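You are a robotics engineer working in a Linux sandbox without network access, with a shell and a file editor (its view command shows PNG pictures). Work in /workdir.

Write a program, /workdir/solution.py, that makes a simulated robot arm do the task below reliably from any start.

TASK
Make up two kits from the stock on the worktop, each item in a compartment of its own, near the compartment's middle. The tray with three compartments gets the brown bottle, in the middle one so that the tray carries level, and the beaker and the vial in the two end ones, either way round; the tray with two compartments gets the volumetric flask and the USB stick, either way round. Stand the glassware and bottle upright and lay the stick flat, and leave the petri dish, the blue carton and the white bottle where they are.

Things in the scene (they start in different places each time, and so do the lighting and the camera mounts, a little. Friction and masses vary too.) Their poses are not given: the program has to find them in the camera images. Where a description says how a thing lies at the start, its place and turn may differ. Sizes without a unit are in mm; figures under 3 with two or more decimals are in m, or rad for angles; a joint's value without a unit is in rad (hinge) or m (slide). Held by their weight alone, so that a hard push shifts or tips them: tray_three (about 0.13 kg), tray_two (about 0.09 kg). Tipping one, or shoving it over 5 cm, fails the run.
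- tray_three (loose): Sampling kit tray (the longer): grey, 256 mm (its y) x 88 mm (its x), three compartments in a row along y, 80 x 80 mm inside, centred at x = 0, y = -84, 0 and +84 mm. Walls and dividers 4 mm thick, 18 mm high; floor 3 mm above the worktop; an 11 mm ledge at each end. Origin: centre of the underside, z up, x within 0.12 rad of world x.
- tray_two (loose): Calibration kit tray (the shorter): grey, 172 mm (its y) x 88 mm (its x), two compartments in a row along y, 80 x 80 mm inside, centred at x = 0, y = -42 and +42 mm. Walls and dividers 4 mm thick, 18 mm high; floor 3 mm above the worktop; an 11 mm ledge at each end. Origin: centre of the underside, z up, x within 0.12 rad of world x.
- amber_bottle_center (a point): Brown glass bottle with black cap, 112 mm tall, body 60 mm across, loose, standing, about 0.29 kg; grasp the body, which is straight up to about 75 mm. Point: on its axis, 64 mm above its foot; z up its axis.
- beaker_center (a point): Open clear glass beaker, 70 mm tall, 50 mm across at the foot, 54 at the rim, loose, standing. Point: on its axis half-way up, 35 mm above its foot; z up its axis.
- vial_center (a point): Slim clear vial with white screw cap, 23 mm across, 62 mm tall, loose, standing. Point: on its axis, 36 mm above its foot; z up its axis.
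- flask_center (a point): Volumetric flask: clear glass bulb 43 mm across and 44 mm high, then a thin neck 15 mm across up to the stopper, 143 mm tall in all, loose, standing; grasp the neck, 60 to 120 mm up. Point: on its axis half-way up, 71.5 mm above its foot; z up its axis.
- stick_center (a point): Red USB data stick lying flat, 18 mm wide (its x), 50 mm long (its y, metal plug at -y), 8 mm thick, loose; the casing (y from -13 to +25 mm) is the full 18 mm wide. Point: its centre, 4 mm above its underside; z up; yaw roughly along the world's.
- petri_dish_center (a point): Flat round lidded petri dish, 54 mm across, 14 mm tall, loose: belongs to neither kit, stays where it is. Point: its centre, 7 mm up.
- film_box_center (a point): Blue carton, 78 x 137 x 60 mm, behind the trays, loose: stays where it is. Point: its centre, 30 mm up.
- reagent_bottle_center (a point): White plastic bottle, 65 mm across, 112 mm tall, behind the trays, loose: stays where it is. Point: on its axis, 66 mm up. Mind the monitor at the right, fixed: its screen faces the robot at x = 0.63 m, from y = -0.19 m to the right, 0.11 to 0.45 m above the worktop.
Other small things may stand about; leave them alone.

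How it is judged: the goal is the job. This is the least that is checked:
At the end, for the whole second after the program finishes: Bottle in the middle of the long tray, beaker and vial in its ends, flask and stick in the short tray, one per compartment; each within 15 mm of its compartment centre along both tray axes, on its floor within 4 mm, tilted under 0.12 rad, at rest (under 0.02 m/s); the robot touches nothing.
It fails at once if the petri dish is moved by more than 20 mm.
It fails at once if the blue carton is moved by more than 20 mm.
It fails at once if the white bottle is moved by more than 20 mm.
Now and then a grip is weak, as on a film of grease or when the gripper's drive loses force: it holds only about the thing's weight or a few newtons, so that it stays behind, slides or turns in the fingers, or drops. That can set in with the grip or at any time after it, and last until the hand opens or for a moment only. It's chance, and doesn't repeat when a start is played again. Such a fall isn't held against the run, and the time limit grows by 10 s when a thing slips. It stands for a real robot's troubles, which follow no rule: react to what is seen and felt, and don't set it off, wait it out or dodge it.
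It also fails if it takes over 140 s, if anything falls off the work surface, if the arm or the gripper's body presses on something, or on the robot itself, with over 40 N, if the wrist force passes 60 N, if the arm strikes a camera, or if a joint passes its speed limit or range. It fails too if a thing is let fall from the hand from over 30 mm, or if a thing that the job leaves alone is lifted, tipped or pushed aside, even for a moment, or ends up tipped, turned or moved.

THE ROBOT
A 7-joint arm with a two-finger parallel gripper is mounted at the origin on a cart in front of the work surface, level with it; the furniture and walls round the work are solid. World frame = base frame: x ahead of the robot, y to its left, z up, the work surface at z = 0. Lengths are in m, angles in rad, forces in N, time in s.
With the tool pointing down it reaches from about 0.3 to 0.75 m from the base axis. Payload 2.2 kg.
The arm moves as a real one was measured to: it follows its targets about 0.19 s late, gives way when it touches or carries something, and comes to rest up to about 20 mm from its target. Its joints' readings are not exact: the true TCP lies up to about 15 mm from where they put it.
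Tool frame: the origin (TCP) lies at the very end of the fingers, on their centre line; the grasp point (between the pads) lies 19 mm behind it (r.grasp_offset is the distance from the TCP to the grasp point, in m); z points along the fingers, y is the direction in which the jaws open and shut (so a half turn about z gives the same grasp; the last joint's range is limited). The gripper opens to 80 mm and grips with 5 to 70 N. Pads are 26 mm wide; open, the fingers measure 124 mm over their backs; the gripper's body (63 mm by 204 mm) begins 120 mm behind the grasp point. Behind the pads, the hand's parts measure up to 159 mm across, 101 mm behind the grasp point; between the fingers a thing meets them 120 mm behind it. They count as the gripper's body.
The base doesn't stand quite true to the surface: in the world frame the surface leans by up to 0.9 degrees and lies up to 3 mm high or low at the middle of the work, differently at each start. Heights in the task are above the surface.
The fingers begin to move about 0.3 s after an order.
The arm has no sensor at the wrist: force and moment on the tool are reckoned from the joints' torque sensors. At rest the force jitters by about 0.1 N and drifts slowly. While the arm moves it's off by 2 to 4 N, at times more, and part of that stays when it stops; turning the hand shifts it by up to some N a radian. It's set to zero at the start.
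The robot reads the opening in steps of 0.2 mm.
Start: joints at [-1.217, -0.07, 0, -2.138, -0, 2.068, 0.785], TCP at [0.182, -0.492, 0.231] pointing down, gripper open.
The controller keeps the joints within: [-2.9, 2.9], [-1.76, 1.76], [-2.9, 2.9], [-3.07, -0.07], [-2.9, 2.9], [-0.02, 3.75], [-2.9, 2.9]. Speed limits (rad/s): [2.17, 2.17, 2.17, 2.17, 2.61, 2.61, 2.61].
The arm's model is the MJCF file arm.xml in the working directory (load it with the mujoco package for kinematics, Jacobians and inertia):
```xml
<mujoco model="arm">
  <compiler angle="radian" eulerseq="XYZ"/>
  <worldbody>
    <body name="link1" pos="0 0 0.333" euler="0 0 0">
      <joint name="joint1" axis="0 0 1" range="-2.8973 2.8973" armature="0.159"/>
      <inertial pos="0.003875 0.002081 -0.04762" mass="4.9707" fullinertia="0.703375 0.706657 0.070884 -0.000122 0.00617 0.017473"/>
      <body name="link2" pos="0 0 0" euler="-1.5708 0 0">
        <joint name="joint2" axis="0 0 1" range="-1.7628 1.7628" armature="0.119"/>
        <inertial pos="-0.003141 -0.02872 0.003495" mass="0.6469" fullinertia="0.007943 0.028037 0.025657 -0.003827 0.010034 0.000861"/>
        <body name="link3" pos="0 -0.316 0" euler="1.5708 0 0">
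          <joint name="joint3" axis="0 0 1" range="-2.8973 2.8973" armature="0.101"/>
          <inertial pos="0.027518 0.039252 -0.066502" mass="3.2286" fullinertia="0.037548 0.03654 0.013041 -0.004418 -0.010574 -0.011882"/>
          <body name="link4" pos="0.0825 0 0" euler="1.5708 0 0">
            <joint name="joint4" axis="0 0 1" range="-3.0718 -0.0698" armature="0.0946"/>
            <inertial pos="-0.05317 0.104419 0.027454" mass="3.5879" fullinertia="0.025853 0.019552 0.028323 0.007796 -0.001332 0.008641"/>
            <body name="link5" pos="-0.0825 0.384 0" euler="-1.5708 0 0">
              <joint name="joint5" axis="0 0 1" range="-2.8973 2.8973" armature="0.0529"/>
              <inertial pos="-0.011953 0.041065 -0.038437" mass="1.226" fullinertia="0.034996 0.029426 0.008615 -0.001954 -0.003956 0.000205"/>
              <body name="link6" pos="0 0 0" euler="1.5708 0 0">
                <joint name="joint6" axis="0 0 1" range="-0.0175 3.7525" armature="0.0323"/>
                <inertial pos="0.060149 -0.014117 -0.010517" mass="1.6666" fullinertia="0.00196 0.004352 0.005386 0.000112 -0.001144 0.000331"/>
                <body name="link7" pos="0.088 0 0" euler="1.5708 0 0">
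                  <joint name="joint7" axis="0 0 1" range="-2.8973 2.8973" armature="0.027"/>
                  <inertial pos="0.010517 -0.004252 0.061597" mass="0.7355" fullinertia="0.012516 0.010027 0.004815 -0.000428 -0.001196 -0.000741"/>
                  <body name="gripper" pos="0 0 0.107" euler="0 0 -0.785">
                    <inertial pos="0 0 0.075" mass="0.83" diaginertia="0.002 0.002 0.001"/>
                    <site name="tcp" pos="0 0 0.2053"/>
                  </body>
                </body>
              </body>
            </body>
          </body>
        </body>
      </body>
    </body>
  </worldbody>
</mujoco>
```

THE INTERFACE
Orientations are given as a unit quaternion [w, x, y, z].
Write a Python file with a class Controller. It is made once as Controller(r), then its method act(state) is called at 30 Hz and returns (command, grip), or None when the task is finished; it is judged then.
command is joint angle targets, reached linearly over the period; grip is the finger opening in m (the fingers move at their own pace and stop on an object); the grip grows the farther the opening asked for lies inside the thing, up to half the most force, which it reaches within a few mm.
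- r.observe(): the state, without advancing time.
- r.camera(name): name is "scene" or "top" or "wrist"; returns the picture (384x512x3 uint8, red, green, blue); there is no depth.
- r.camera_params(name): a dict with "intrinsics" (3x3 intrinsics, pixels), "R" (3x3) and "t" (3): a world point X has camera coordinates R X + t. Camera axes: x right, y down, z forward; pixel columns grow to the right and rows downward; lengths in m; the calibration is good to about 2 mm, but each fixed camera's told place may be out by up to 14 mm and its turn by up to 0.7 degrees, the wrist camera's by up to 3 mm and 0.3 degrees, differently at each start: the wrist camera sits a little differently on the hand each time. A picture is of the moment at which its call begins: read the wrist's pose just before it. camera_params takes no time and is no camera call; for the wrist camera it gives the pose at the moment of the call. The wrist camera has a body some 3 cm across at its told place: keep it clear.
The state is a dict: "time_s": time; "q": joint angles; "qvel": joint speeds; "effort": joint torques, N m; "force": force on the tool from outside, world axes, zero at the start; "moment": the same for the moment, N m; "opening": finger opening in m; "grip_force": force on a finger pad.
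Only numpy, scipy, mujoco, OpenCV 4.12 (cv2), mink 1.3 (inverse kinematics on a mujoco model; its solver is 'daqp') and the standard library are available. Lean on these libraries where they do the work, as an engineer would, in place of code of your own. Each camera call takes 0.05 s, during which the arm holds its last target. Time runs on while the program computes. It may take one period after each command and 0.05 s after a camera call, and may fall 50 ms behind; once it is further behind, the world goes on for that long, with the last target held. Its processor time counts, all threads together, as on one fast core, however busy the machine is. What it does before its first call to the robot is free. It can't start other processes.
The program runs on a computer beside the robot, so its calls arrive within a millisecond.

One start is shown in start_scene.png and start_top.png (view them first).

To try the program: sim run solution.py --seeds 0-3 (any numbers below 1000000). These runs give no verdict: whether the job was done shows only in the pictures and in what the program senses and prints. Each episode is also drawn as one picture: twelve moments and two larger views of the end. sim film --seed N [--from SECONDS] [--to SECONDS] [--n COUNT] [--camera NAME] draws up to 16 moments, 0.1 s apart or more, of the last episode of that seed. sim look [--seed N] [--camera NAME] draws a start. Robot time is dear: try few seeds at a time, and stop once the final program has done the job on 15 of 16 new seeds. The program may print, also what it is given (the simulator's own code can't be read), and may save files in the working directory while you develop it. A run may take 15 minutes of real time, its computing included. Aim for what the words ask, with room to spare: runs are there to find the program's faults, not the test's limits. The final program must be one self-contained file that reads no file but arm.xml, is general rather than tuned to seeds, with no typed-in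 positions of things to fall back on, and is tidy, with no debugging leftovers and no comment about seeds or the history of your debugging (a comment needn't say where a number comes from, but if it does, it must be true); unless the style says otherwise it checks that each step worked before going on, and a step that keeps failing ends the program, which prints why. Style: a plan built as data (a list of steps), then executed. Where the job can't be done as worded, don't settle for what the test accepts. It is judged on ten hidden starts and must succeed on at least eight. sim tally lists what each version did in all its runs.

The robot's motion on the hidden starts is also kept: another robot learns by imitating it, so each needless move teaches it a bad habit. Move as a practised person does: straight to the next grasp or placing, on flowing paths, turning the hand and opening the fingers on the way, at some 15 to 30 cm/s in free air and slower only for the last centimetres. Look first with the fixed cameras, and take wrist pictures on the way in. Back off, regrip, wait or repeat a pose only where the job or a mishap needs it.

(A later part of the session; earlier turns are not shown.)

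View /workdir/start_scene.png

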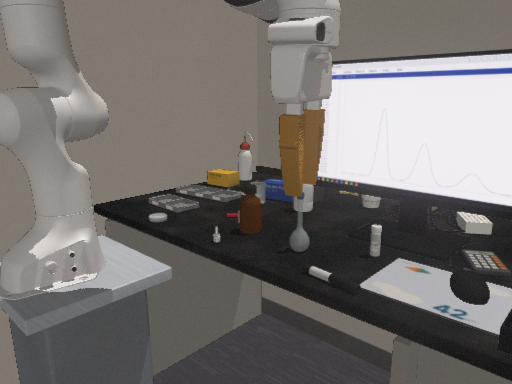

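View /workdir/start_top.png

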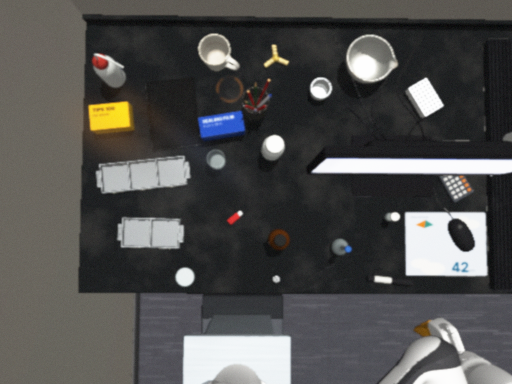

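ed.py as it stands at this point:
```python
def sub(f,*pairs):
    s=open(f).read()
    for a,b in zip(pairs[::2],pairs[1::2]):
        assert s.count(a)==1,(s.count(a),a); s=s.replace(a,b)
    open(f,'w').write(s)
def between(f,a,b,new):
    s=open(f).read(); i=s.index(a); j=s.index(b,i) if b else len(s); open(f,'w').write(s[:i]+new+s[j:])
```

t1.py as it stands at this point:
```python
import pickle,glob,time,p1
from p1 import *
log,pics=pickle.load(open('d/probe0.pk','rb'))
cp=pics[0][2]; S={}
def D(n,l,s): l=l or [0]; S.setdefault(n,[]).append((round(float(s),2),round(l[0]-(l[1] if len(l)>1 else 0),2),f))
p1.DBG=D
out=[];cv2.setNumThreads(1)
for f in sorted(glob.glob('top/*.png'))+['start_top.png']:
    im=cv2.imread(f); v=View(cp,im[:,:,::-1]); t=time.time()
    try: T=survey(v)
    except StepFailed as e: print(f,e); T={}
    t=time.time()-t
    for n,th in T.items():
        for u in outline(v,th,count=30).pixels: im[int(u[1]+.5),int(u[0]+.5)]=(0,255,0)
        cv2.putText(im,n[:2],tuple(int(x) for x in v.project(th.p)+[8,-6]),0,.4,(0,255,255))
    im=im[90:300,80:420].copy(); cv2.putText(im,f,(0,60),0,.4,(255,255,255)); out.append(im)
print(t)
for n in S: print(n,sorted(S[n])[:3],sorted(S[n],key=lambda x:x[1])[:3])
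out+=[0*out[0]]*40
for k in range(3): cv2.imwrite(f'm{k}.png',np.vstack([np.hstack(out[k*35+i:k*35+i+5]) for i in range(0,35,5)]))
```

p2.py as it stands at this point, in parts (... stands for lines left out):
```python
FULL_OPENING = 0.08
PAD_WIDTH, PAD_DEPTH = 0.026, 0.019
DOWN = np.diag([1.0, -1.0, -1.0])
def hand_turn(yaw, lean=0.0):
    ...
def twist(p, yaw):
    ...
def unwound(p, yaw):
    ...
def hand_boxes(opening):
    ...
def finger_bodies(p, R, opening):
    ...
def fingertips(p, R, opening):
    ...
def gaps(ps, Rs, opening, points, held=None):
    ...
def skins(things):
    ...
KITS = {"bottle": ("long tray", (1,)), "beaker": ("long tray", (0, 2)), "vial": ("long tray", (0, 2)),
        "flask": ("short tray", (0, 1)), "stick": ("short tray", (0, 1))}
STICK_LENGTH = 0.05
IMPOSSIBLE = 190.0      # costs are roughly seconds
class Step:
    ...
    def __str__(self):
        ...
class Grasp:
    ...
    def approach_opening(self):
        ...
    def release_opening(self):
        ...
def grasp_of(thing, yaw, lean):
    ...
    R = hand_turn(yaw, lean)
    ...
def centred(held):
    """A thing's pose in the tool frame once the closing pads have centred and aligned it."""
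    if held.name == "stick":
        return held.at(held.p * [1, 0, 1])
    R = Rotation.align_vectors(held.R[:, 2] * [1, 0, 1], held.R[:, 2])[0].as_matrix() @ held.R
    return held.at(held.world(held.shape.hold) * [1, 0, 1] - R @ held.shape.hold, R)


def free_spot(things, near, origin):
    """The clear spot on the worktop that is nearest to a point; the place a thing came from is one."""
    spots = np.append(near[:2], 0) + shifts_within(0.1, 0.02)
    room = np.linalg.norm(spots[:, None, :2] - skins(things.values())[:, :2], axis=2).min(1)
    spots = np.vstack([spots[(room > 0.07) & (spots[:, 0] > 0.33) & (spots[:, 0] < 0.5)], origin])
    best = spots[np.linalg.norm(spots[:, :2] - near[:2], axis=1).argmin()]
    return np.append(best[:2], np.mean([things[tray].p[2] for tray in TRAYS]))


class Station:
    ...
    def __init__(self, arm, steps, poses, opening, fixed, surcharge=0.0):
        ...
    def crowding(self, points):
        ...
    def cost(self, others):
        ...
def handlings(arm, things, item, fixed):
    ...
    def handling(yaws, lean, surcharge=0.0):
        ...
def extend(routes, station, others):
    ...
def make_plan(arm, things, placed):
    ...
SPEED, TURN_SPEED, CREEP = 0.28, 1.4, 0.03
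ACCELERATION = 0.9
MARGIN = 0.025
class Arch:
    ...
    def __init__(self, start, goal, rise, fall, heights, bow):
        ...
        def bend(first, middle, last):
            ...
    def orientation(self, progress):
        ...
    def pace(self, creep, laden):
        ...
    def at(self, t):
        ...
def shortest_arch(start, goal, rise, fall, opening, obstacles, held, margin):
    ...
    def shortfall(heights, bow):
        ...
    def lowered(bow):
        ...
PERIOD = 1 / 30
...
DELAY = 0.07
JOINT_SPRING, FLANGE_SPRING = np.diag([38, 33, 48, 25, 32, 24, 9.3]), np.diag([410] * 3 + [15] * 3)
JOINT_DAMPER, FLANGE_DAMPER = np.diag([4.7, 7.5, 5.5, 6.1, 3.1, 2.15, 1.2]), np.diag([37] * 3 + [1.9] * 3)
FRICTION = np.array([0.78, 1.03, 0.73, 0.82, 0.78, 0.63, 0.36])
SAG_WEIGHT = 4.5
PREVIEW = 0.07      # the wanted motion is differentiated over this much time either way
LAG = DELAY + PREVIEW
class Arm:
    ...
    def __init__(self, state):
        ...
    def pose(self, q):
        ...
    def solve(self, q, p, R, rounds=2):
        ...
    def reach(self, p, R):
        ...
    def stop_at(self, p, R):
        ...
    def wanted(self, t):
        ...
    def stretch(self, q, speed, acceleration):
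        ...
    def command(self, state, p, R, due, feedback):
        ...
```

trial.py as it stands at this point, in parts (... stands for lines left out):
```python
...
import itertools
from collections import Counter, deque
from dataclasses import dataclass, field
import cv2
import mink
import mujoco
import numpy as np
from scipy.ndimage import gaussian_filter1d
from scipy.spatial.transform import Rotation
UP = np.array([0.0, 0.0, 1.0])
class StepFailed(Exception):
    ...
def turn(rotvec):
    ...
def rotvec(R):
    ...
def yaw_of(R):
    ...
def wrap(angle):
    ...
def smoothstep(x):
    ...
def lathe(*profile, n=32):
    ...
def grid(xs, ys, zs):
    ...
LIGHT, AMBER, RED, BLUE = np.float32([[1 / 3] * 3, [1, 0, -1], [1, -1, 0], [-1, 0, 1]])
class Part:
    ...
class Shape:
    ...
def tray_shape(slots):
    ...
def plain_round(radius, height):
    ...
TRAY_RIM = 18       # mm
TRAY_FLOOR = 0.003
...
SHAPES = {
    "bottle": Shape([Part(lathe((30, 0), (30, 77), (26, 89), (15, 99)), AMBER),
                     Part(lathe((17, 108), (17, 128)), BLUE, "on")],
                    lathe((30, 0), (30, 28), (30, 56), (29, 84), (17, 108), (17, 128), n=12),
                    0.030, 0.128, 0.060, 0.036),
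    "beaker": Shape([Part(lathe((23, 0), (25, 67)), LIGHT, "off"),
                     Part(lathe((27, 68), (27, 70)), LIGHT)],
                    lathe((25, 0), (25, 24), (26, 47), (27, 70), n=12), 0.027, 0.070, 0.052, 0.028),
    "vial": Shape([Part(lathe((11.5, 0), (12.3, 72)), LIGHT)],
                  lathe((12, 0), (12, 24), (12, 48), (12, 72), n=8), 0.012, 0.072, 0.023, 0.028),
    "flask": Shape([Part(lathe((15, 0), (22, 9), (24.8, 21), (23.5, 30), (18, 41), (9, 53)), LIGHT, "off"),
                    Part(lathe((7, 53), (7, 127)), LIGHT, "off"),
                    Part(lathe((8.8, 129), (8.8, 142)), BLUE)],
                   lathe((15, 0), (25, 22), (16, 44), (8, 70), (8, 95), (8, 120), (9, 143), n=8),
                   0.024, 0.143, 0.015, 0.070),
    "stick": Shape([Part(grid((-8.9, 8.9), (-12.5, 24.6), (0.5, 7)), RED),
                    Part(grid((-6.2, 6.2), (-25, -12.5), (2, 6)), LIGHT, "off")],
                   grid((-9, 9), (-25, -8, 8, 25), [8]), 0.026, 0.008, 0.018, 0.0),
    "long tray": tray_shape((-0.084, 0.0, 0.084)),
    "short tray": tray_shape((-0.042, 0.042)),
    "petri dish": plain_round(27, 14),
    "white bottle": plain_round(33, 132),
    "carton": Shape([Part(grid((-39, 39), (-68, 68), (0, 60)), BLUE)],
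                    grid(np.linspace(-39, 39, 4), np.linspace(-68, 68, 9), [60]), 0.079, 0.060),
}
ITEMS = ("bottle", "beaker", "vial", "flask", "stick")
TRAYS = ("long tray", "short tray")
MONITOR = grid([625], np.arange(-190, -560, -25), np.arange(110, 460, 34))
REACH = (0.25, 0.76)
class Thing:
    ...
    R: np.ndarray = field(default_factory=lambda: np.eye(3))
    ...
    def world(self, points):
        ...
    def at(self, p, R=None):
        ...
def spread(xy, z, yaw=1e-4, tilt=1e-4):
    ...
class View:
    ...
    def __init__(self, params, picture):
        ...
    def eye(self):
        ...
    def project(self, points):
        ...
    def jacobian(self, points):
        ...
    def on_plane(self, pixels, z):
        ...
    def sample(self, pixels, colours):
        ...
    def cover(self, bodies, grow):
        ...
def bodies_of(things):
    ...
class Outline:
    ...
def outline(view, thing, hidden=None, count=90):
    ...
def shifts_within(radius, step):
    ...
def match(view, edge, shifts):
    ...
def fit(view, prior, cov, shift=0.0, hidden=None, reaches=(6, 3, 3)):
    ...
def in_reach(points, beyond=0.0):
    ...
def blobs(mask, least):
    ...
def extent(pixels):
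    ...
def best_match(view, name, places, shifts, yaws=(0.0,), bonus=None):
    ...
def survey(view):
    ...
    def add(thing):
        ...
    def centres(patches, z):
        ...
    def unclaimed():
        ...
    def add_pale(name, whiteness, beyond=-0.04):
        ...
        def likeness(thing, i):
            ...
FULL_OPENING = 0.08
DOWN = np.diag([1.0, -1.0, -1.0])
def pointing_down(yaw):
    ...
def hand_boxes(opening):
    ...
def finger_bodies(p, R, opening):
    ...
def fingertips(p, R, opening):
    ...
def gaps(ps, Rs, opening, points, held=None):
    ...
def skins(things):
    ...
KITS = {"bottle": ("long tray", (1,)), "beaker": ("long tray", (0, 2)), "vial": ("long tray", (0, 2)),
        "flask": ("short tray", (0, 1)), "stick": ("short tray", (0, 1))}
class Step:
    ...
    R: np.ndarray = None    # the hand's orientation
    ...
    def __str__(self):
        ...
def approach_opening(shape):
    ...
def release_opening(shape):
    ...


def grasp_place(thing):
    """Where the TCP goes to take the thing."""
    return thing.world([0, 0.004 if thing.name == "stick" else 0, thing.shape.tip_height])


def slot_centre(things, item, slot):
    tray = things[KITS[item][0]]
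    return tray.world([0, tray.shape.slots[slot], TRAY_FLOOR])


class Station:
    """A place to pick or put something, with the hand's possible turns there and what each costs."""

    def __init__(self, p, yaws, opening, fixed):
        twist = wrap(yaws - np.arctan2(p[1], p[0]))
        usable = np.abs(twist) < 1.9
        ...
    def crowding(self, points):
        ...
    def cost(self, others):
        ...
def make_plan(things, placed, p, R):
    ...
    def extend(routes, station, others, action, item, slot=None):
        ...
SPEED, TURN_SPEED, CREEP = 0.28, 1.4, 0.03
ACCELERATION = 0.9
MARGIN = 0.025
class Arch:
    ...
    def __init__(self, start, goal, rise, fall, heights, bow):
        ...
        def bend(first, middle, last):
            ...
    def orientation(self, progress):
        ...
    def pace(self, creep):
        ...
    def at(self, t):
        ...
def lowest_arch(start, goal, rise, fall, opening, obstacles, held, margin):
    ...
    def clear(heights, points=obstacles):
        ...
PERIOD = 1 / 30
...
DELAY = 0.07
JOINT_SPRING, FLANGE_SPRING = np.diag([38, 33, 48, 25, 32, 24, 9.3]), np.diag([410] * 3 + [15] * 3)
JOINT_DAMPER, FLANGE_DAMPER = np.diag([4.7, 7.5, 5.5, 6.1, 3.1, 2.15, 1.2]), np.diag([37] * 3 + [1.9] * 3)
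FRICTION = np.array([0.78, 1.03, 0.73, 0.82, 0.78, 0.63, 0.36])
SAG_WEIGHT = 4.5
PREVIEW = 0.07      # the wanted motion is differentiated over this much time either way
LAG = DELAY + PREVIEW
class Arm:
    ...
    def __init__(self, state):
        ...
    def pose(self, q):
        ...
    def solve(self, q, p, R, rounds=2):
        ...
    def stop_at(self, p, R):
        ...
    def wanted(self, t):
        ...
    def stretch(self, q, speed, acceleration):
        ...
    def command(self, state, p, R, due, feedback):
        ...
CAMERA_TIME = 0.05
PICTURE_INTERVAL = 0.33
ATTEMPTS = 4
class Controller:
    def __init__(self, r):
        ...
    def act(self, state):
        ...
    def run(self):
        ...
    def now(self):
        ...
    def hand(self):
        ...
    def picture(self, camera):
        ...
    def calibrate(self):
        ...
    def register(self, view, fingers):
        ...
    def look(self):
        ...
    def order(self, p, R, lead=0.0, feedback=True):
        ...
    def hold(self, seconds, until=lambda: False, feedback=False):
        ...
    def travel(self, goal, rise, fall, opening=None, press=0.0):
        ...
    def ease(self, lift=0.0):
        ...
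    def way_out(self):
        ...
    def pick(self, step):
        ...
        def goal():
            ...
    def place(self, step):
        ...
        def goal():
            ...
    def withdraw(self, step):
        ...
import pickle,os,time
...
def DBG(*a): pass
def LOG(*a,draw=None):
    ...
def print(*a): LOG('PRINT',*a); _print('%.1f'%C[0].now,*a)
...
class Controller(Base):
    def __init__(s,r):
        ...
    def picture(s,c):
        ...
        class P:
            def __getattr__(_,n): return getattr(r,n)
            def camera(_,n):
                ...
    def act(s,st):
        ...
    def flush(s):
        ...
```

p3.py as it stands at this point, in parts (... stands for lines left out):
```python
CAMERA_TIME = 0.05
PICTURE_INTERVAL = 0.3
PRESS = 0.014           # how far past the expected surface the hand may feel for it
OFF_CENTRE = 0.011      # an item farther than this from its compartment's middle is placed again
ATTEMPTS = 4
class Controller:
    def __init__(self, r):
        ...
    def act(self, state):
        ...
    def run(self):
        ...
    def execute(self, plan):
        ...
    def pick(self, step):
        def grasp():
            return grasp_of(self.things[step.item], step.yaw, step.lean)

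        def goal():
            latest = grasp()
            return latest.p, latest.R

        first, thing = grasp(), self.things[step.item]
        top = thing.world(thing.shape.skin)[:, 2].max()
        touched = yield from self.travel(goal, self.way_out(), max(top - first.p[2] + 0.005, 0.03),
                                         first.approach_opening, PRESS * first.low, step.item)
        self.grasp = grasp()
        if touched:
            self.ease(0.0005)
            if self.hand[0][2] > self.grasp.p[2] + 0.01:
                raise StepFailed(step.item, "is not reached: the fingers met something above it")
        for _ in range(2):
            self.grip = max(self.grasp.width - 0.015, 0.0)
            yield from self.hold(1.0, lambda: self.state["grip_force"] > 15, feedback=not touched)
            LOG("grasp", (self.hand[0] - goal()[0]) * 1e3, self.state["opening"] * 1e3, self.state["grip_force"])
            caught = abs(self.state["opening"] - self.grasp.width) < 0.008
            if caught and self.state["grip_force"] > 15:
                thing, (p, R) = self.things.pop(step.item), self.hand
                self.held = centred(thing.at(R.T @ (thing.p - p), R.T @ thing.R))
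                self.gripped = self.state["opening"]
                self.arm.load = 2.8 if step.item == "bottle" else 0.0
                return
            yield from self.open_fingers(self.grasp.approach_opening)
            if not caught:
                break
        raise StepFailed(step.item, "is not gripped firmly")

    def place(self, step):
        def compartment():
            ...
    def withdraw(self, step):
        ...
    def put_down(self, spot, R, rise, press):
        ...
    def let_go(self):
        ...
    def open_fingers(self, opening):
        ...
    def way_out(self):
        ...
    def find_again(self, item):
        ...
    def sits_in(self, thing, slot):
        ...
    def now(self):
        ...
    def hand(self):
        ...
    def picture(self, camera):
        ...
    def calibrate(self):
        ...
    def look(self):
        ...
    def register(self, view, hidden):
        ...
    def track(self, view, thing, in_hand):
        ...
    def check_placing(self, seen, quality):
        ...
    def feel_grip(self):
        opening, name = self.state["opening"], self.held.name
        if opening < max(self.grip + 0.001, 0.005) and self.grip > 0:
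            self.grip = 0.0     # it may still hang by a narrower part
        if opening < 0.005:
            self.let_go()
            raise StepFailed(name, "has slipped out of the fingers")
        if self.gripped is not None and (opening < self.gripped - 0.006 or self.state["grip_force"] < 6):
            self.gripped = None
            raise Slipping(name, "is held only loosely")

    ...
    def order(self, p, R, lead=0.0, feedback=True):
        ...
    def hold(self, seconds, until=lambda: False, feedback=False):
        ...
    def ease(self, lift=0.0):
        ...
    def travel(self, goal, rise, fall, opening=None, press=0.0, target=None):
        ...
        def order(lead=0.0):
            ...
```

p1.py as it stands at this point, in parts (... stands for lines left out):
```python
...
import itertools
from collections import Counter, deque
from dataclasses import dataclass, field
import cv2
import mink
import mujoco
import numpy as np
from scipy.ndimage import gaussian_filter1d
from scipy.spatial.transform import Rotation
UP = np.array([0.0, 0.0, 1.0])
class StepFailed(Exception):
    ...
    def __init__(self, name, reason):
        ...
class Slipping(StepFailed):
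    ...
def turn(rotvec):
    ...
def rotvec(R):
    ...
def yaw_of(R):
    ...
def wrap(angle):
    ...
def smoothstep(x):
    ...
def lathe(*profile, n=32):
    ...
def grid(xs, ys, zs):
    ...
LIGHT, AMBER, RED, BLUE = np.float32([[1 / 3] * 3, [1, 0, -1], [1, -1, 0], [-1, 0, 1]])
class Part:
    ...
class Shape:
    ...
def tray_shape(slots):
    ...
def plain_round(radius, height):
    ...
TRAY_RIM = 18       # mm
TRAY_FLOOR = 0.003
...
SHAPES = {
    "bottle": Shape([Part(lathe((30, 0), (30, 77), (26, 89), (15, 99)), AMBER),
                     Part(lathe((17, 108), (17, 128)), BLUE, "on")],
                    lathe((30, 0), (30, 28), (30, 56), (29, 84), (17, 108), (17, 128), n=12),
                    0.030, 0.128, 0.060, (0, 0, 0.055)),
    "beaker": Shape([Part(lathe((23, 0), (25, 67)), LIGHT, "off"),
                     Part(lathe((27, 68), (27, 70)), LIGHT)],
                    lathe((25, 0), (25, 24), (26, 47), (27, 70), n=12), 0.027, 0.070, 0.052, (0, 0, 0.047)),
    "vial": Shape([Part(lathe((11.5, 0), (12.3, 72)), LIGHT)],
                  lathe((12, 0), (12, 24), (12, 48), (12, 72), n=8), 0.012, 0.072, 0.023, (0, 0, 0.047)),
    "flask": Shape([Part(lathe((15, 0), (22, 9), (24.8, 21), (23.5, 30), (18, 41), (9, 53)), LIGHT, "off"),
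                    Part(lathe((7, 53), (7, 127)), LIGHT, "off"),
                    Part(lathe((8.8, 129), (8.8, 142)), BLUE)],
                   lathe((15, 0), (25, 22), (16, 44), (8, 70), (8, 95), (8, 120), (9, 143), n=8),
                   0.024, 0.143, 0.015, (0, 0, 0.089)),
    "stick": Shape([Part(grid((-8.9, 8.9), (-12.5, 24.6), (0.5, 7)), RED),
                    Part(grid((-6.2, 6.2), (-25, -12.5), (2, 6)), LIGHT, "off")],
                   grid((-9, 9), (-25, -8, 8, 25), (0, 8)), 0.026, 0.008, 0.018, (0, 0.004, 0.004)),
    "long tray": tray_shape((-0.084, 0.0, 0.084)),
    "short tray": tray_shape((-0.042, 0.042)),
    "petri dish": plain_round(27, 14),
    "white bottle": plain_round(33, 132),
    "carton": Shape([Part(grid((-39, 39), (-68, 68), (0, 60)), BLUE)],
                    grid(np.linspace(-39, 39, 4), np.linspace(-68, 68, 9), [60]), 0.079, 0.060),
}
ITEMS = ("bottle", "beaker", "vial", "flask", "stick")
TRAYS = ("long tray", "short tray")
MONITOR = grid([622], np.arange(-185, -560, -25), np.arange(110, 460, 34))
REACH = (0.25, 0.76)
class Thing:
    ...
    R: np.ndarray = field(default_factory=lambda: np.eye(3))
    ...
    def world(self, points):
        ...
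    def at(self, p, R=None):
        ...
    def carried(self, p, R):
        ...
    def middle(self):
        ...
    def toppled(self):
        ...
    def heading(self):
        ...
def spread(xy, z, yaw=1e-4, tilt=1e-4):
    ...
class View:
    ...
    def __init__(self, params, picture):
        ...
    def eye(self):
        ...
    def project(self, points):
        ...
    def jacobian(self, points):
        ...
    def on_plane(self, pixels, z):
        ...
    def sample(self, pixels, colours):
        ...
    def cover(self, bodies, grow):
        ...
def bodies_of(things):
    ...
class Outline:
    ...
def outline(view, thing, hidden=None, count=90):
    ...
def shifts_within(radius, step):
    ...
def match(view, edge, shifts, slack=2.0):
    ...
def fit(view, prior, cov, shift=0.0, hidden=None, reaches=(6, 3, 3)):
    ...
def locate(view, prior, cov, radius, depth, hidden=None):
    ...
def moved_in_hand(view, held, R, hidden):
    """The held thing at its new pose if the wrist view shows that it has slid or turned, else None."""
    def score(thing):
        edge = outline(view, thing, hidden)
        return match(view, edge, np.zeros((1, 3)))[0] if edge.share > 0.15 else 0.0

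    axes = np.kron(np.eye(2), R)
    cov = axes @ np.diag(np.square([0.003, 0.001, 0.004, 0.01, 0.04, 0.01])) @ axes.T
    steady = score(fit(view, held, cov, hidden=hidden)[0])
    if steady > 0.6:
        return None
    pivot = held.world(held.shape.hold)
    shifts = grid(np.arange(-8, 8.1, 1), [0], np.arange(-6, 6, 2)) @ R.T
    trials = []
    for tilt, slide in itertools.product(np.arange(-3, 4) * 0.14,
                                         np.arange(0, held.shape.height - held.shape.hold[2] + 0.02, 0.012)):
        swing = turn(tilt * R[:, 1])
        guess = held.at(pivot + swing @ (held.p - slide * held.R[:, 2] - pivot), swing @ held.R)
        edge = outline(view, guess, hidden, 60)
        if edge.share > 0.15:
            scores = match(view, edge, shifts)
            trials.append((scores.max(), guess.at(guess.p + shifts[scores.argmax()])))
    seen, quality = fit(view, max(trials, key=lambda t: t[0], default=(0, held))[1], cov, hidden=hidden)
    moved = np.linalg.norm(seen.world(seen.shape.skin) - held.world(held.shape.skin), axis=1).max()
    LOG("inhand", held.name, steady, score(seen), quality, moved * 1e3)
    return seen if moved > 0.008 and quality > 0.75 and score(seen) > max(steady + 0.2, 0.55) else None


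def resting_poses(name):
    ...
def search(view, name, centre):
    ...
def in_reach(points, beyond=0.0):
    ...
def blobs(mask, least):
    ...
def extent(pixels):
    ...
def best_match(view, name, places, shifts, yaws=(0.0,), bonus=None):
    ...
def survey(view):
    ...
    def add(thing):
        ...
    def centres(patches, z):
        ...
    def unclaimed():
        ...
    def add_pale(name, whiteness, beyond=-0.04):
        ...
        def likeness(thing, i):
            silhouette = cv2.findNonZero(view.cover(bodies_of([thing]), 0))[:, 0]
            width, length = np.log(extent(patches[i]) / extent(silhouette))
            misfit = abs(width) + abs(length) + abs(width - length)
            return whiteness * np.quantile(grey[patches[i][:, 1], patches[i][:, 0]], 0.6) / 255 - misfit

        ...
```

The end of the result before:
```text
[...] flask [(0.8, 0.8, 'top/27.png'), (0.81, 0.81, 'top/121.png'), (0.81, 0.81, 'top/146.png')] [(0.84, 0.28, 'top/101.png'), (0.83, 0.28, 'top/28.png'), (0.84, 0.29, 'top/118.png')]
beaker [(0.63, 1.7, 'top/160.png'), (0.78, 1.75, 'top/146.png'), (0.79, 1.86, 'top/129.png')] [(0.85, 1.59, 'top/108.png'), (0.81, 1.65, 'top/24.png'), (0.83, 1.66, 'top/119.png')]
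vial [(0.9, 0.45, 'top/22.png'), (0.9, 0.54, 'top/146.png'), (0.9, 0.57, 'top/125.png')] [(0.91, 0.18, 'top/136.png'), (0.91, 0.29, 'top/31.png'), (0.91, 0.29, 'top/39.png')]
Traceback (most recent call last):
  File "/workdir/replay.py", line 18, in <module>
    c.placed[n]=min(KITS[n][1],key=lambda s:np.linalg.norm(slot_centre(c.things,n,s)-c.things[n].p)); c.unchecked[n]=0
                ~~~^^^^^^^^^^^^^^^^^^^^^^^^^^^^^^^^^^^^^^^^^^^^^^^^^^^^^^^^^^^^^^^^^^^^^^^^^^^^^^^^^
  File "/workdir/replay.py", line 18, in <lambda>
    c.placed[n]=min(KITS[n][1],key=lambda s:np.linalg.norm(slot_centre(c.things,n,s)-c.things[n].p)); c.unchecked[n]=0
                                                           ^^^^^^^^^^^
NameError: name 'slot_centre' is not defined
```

```bash
cd /workdir; python - <<'E'
from ed import *
sub('p2.py','def free_spot(','''def slot_centre(things, item, slot):
    tray = things[KITS[item][0]]
    return tray.world([0, tray.shape.slots[slot], TRAY_FLOOR])


def free_spot(''')
sub('p3.py','''        if opening < max(self.grip + 0.001, 0.005) and self.grip > 0:
            self.grip = 0.0     # it may still hang by a narrower part
''','','max(self.grasp.width - 0.015, 0.0)','0.0')
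sub('p1.py','+ abs(width - length)','+ 2 * abs(width - length)')
E
python replay.py inhand,chk,sits,register old/*.pk; python t1.py | cut -c1-200 | egrep 'vial|beaker|petri|white'
```

```text
== old/seed1.pk
1.08 register 1 0.89816964 [ 0.01 -0.03  0.  ]
  put stick [ 1.82 -0.87 -1.81]
8.22 chk stick 0.99 [595.14 170.86   2.36] -1.68
8.22 sits stick 0 [ 3.33 -1.69 -1.46]
11.90 inhand flask 0.5498036 0.67005897 0.70 5.25
12.25 inhand flask 0.44711185 0.5844307 0.92 7.35
  put flask [ 0.58  0.33 -0.76]
13.53 chk flask 0.56 [600.36 256.37   4.05] -0.00
13.53 sits flask 1 [-2.86  0.3  -0.57]
  put bottle [-4.84 -1.89  0.84]
19.03 chk bottle 0.95 [460.3  279.32   7.55] 0.00
19.03 sits bottle 1 [-4.58 -2.87  1.87]
  put beaker [-0.62  3.2  -1.84]
25.88 chk beaker 0.77 [469.39 199.98   2.5 ] -0.26
25.88 sits beaker 0 [-0.37  1.88 -3.19]
31.28 inhand vial 0.10713775 0.7063205 0.84 19.40
FAIL 31.2833 the vial has moved in the fingers
  put vial [-7.68 14.04 -8.51]
32.27 chk vial 0.86 [454.91 375.14  -0.07] 0.01
32.27 sits vial 2 [-4.17  7.18 -4.8 ]
unchecked {} 0.01245799462000529 0.054213523864746094
== old/seed2.pk
1.14 register 2 0.84420574 [-0.01 -0.02 -0.  ]
5.28 inhand flask 0.36467168 0.37581867 0.34 80.80
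5.62 inhand flask 0.018241096 0.40056694 0.39 31.91
5.97 inhand flask 0.07629099 0.42170715 0.37 18.75
  put flask [ 2.06 -2.54  9.38]
7.29 chk flask 0.40 [558.39 179.82  14.05] -0.00
7.29 sits flask 0 [-0.87  0.26  7.57]
10.91 inhand beaker 0.52244586 0.6147939 0.74 5.11
11.61 inhand beaker 0.4603546 0.6928202 0.94 6.87
  put beaker [ 0.07 -4.85  3.65]
13.11 chk beaker 0.80 [385.39 125.71   2.33] 1.31
13.11 sits beaker 0 [-0.99 -5.72  0.93]
17.39 inhand vial 0.14335936 0.76477814 0.89 9.16
FAIL 17.3917 the vial has moved in the fingers
  put vial [-8.62 -9.03  4.66]
19.69 chk vial 0.58 [385.32 296.06  14.61] -0.01
19.69 sits vial 2 [-4.33 -6.85 10.82]
  put bottle [ 0.06 -1.97  2.31]
25.44 chk bottle 0.60 [389.49 217.88   7.08] 0.26
25.44 sits bottle 1 [ 0.3  -0.89  2.96]
  put stick [ 1.61 -0.73  2.66]
33.49 chk stick 0.96 [553.03 263.79   8.7 ] 0.09
33.49 sits stick 1 [ 2.24 -1.86  1.4 ]
unchecked {} 0.015940969640558415 0.053221940994262695
== old/seed3.pk
1.05 register 1 0.8711402 [-0. -0. -0.]
5.18 inhand flask 0.45114568 0.5858768 0.58 10.45
5.53 inhand flask 0.46261057 0.50328743 0.81 5.67
  put flask [ 6.84 -2.88  7.3 ]
6.75 chk flask 0.61 [390.91 148.39   9.85] 0.52
6.75 sits flask 0 [ 5.36 -2.18  8.64]
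  put bottle [-7.52 -1.36 -0.  ]
12.22 chk bottle 0.57 [523.85 269.75   3.98] 0.26
12.22 sits bottle 1 [-7.58 -0.56 -1.25]
  put vial [-8.03  1.43 -2.36]
17.32 chk vial 0.74 [530.22 182.81   0.7 ] 0.79
17.32 sits vial 0 [-0.83 -2.16 -2.44]
unchecked {} 0.017376347950526647 0.07085156440734863
== old/seed4.pk
1.09 register 1 0.803621 [ 0.01 -0.02  0.  ]
  put flask [-0.14  0.3   2.58]
6.86 chk flask 0.57 [565.2  172.59   6.75] 0.52
6.86 sits flask 0 [0.97 0.81 1.91]
  put vial [-2.16 -4.85  0.32]
12.14 chk vial 0.81 [433.92 169.88  -0.86] 0.52
12.14 sits vial 0 [-2.92 -6.05 -4.65]
16.21 inhand stick 0.59006596 0.73145705 0.81 13.53
  put stick [ 1.05 -0.68  1.28]
18.01 chk stick 1.00 [574.48 255.63   5.  ] -0.10
18.01 sits stick 1 [ 3.32 -1.31  0.08]
  put bottle [-2.12 -8.15  2.15]
24.76 chk bottle 0.81 [446.5  252.8    7.39] 0.26
24.76 sits bottle 1 [ 0.03 -8.29  3.06]
  put beaker [ 3.86 -4.98 -0.97]
33.67 chk beaker 0.88 [461.83 338.73   3.57] 0.26
33.67 sits beaker 2 [ 6.27 -5.52 -2.68]
unchecked {} 0.011577758938074112 0.028218984603881836
== old/seed5.pk
1.35 register 1 0.8252591 [ 0.   -0.01  0.  ]
  put beaker [ 3.21 -4.63  2.35]
6.92 chk beaker 0.73 [462.11  48.44   2.55] 0.78
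6.92 sits beaker 0 [ 2.21 -5.8   1.5 ]
11.48 inhand flask 0.42728612 0.48040134 0.72 4.64
  put flask [0.03 0.78 4.14]
12.70 chk flask 0.57 [613.72 204.39   9.36] 0.00
12.70 sits flask 0 [-0.98  0.3   2.05]
16.70 inhand vial 0.28474882 0.8824238 1.00 9.13
FAIL 16.7 the vial has moved in the fingers
  put vial [-6.42 -8.69  7.16]
18.83 chk vial 0.58 [438.24 216.4    7.51] -0.00
18.83 sits vial 2 [-8.6  -8.56  4.4 ]
  put bottle [ 0.19 -5.63  2.99]
25.35 chk bottle 0.75 [454.79 134.01   4.89] 0.78
25.35 sits bottle 1 [ 0.1  -5.91  1.5 ]
  put stick [ 0.91 -0.65  2.16]
31.57 chk stick 0.85 [621.23 288.27   6.42] -0.07
31.57 sits stick 1 [ 2.88 -1.63 -1.34]
unchecked {} 0.012799188738963643 0.04442453384399414
petri dish [(0.91, 0.54, 'top/151.png'), (0.92, 0.2, 'top/148.png'), (0.92, 0.2, 'top/158.png')] [(0.93, 0.16, 'top/39.png'), (0.93, 0.2, 'top/107.png'), (0.92, 0.2, 'top/148.png')]
white bottle [(0.71, 1.1, 'top/125.png'), (0.74, 0.73, 'top/31.png'), (0.78, 0.79, 'top/113.png')] [(0.74, 0.73, 'top/31.png'), (0.84, 0.76, 'top/140.png'), (0.85, 0.76, 'top/18.png')]
beaker [(0.63, 1.7, 'top/160.png'), (0.78, 1.9, 'top/146.png'), (0.79, 1.9, 'top/129.png')] [(0.82, 1.56, 'top/133.png'), (0.86, 1.56, 'top/14.png'), (0.85, 1.57, 'top/113.png')]
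vial [(0.9, 0.83, 'top/22.png'), (0.9, 0.94, 'top/146.png'), (0.9, 0.97, 'top/125.png')] [(0.91, 0.33, 'top/136.png'), (0.91, 0.47, 'top/39.png'), (0.92, 0.48, 'top/148.png')]
```

```bash
cd /workdir; python - <<'E'
from ed import *
sub('p1.py','''    def score(thing):
        edge = outline(view, thing, hidden)
        return match(view, edge, np.zeros((1, 3)))[0] if edge.share > 0.15 else 0.0
''','''    def score(thing, mask=hidden):
        edge = outline(view, thing, mask)
        return match(view, edge, np.zeros((1, 3)))[0] if len(edge.points) > 7 else 0.0
''','''    steady = score(fit(view, held, cov, hidden=hidden)[0])
    if steady > 0.6:
''','''    # A slip moves both ends of the thing, so one end seen in its place is enough to rule it out.
    unmoved = fit(view, held, cov, hidden=hidden, reaches=(5, 2))[0]
    lower = np.arange(len(hidden))[:, None] > outline(view, held).pixels[:, 1].mean()
    steady = max(score(unmoved, hidden | half) for half in (lower, ~lower))
    if steady > 0.55:
''','max(steady + 0.2, 0.55)','max(steady + 0.15, 0.55)')
E
python replay.py inhand old/*.pk;  python replay.py "long tray,flask" old/seed[245].pk
```

View /workdir/pics/film_8_4.png

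```text
== old/seed1.pk
  put stick [ 1.82 -0.87 -1.81]
11.90 inhand flask 0.48136595 0.67005897 0.70 5.25
12.25 inhand flask 0.031196551 0.5844307 0.92 7.35
  put flask [ 0.58  0.33 -0.76]
  put bottle [-4.84 -1.89  0.84]
  put beaker [-0.62  3.2  -1.84]
  put vial [ 0.16 -0.    0.58]
unchecked {} 0.016644243399302164 0.07877850532531738
== old/seed2.pk
5.28 inhand flask 0.54586494 0.37581867 0.34 80.80
  put flask [ 2.06 -2.54  9.38]
10.91 inhand beaker 0.5346411 0.6147939 0.74 5.11
  put beaker [ 0.07 -4.85  3.65]
  put vial [-2.66 -3.54  1.91]
  put bottle [ 0.06 -1.97  2.31]
  put stick [ 1.61 -0.73  2.66]
unchecked {} 0.013832345153346207 0.06344866752624512
== old/seed3.pk
5.18 inhand flask 0.45997238 0.5858768 0.58 10.45
5.53 inhand flask 0.4711132 0.50328743 0.81 5.67
  put flask [ 6.84 -2.88  7.3 ]
  put bottle [-7.52 -1.36 -0.  ]
  put vial [-8.03  1.43 -2.36]
unchecked {} 0.017129693712506975 0.06530308723449707
== old/seed4.pk
  put flask [-0.14  0.3   2.58]
  put vial [-2.16 -4.85  0.32]
  put stick [ 1.05 -0.68  1.28]
  put bottle [-2.12 -8.15  2.15]
  put beaker [ 3.86 -4.98 -0.97]
unchecked {} 0.015585564076900482 0.039159297943115234
== old/seed5.pk
  put beaker [ 3.21 -4.63  2.35]
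11.48 inhand flask 0.41515487 0.48040134 0.72 4.64
  put flask [0.03 0.78 4.14]
17.40 inhand vial 0.15287045 0.51502043 0.74 9.89
  put vial [ 0.22 -7.14  2.65]
  put bottle [ 0.19 -5.63  2.99]
  put stick [ 0.91 -0.65  2.16]
unchecked {} 0.015943730463747117 0.045322418212890625
== old/seed2.pk
1.14 fit flask 0.91 [ 401.15 -312.88    4.87] -0.00
1.49 fit flask 0.81 [ 405.9  -311.06    5.64] -0.00
1.84 fit flask 0.85 [ 408.43 -308.93    6.55] 0.00
5.28 fit long tray 1.00 [388.06 211.14  -3.57] 0.01
5.62 fit long tray 1.00 [389.34 212.26  -5.28] -0.01
  put flask [ 2.06 -2.54  9.38]
7.64 fit long tray 1.00 [388.36 210.59  -5.42] -0.01
7.99 fit long tray 1.00 [387.59 211.01  -5.32] -0.01
11.61 fit long tray 1.00 [385.91 215.21  -3.89] -0.00
11.96 fit long tray 1.00 [385.87 216.32  -2.34] 0.00
  put beaker [ 0.07 -4.85  3.65]
13.11 fit long tray 1.00 [386.63 215.43  -1.6 ] -0.00
13.46 fit long tray 1.00 [386.98 211.57  -2.55] -0.00
17.39 fit long tray 1.00 [386.66 212.48  -3.03] -0.01
17.74 fit long tray 1.00 [388.25 213.53  -2.95] -0.00
18.09 fit long tray 0.97 [390.01 219.32  -1.22] -0.00
18.44 fit long tray 0.97 [389.63 219.33  -0.23] -0.00
  put vial [-2.66 -3.54  1.91]
19.69 fit long tray 1.00 [389.51 218.91   0.79] -0.00
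20.04 fit long tray 1.00 [390.67 216.5   -0.22] -0.00
20.39 fit long tray 0.97 [389.77 210.95  -1.58] -0.01
23.24 fit long tray 1.00 [387.75 211.59  -1.34] -0.01
23.59 fit long tray 1.00 [388.65 211.52  -2.43] -0.01
23.94 fit long tray 1.00 [389.61 217.89  -0.71] -0.00
24.29 fit long tray 1.00 [388.12 219.67   0.43] -0.00
  put bottle [ 0.06 -1.97  2.31]
25.44 fit long tray 1.00 [389.19 218.77   1.11] -0.00
25.79 fit long tray 1.00 [390.93 215.27   0.64] -0.01
26.14 fit long tray 1.00 [389.38 211.39   0.  ] -0.01
31.19 fit long tray 1.00 [391.45 210.84  -2.33] -0.01
31.54 fit long tray 1.00 [392.05 214.19  -4.22] -0.01
31.89 fit long tray 1.00 [389.28 214.53  -3.83] -0.00
  put stick [ 1.61 -0.73  2.66]
unchecked {} 0.01939936117692427 0.08538818359375
== old/seed4.pk
1.09 fit flask 0.82 [ 370.54 -241.35    6.73] -0.00
1.44 fit flask 0.61 [ 375.29 -236.87    7.04] -0.00
1.79 fit flask 0.51 [ 377.78 -236.05    7.47] -0.00
2.14 fit flask 0.46 [ 376.31 -231.05    3.23] -0.00
  put flask [-0.14  0.3   2.58]
7.21 fit long tray 1.00 [446.47 254.38  -1.42] -0.10
10.57 fit long tray 0.90 [443.99 263.28   0.  ] -0.09
10.93 fit long tray 1.00 [444.18 259.83   0.9 ] -0.09
  put vial [-2.16 -4.85  0.32]
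12.14 fit long tray 1.00 [445.03 259.29   0.79] -0.09
12.49 fit long tray 1.00 [444.57 257.06   0.21] -0.09
15.51 fit long tray 1.00 [446.59 252.3   -0.73] -0.09
15.86 fit long tray 1.00 [448.38 252.24  -1.97] -0.10
16.21 fit long tray 1.00 [448.55 255.44  -2.71] -0.10
  put stick [ 1.05 -0.68  1.28]
18.36 fit long tray 1.00 [448.61 255.71  -3.06] -0.10
18.71 fit long tray 1.00 [448.01 252.64  -2.7 ] -0.10
19.06 fit long tray 1.00 [446.59 252.98  -2.56] -0.10
22.49 fit long tray 1.00 [443.88 255.75  -1.63] -0.10
22.84 fit long tray 1.00 [445.99 257.22  -0.47] -0.09
23.19 fit long tray 0.96 [447.86 259.13   1.1 ] -0.09
23.54 fit long tray 1.00 [446.73 261.62   1.35] -0.09
  put bottle [-2.12 -8.15  2.15]
24.76 fit long tray 1.00 [447.23 261.06   1.33] -0.09
25.11 fit long tray 1.00 [448.2  258.44   1.85] -0.09
25.46 fit long tray 0.95 [446.37 257.02   1.75] -0.09
30.51 fit long tray 1.00 [447.49 249.45   0.77] -0.10
30.86 fit long tray 1.00 [450.07 252.22   1.08] -0.10
31.21 fit long tray 1.00 [451.97 254.28   2.38] -0.10
31.56 fit long tray 1.00 [453.22 257.33   2.6 ] -0.10
31.91 fit long tray 1.00 [451.26 259.39   3.45] -0.09
32.26 fit long tray 1.00 [448.39 261.27   3.34] -0.09
  put beaker [ 3.86 -4.98 -0.97]
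33.67 fit long tray 1.00 [448.41 261.15   3.26] -0.09
34.02 fit long tray 1.00 [449.15 260.85   3.3 ] -0.09
unchecked {} 0.014795254915952682 0.040316104888916016
== old/seed5.pk
4.58 fit flask 0.71 [ 473.69 -195.15   -0.07] 0.00
4.93 fit long tray 1.00 [453.31 132.52  -1.7 ] 0.09
4.93 fit flask 0.70 [ 475.97 -194.      0.26] 0.00
5.28 fit long tray 1.00 [453.2  135.47  -2.03] 0.09
5.63 fit long tray 1.00 [451.11 138.28  -2.03] 0.09
  put beaker [ 3.21 -4.63  2.35]
6.92 fit long tray 1.00 [451.67 137.66  -1.95] 0.09
7.27 fit long tray 1.00 [452.61 134.62  -2.38] 0.09
7.62 fit long tray 1.00 [450.97 131.95  -2.58] 0.09
7.62 fit flask 0.68 [ 474.31 -193.6     1.44] -0.00
7.97 fit flask 0.77 [ 472.33 -193.79    2.9 ] 0.00
8.32 fit flask 0.56 [ 473.14 -191.38    3.17] -0.00
10.08 fit long tray 1.00 [450.79 130.91  -2.96] 0.09
10.43 fit long tray 1.00 [451.97 132.86  -4.14] 0.09
  put flask [0.03 0.78 4.14]
13.40 fit long tray 0.95 [453.19 134.5   -2.9 ] 0.09
13.75 fit long tray 1.00 [451.4  133.55  -3.69] 0.09
16.70 fit long tray 1.00 [451.77 134.5   -4.18] 0.09
17.05 fit long tray 0.97 [454.2  137.4    0.82] 0.09
17.40 fit long tray 0.94 [454.65 140.64   0.56] 0.09
17.75 fit long tray 1.00 [452.91 143.02   0.3 ] 0.10
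  put vial [ 0.22 -7.14  2.65]
18.83 fit long tray 1.00 [453.82 142.09   0.11] 0.09
19.18 fit long tray 0.95 [454.31 140.05   0.13] 0.09
19.53 fit long tray 1.00 [453.39 136.49   0.57] 0.09
19.88 fit long tray 1.00 [451.66 134.15  -0.15] 0.09
20.23 fit long tray 0.00 [451.66 134.15  -0.15] 0.09
23.22 fit long tray 1.00 [451.57 134.19  -0.53] 0.09
23.57 fit long tray 1.00 [453.5  135.22  -0.34] 0.09
23.92 fit long tray 1.00 [454.66 138.3    0.48] 0.09
24.27 fit long tray 1.00 [453.29 141.09   0.51] 0.09
  put bottle [ 0.19 -5.63  2.99]
25.35 fit long tray 1.00 [454.15 139.89   0.39] 0.09
25.70 fit long tray 0.97 [455.32 136.63  -0.16] 0.09
28.72 fit long tray 0.88 [454.25 133.25   0.44] 0.09
29.07 fit long tray 1.00 [455.72 132.94  -2.45] 0.09
29.42 fit long tray 1.00 [455.92 134.86  -3.98] 0.08
29.77 fit long tray 1.00 [455.11 135.17  -4.65] 0.08
  put stick [ 0.91 -0.65  2.16]
unchecked {} 0.014867716148251393 0.06356406211853027
```

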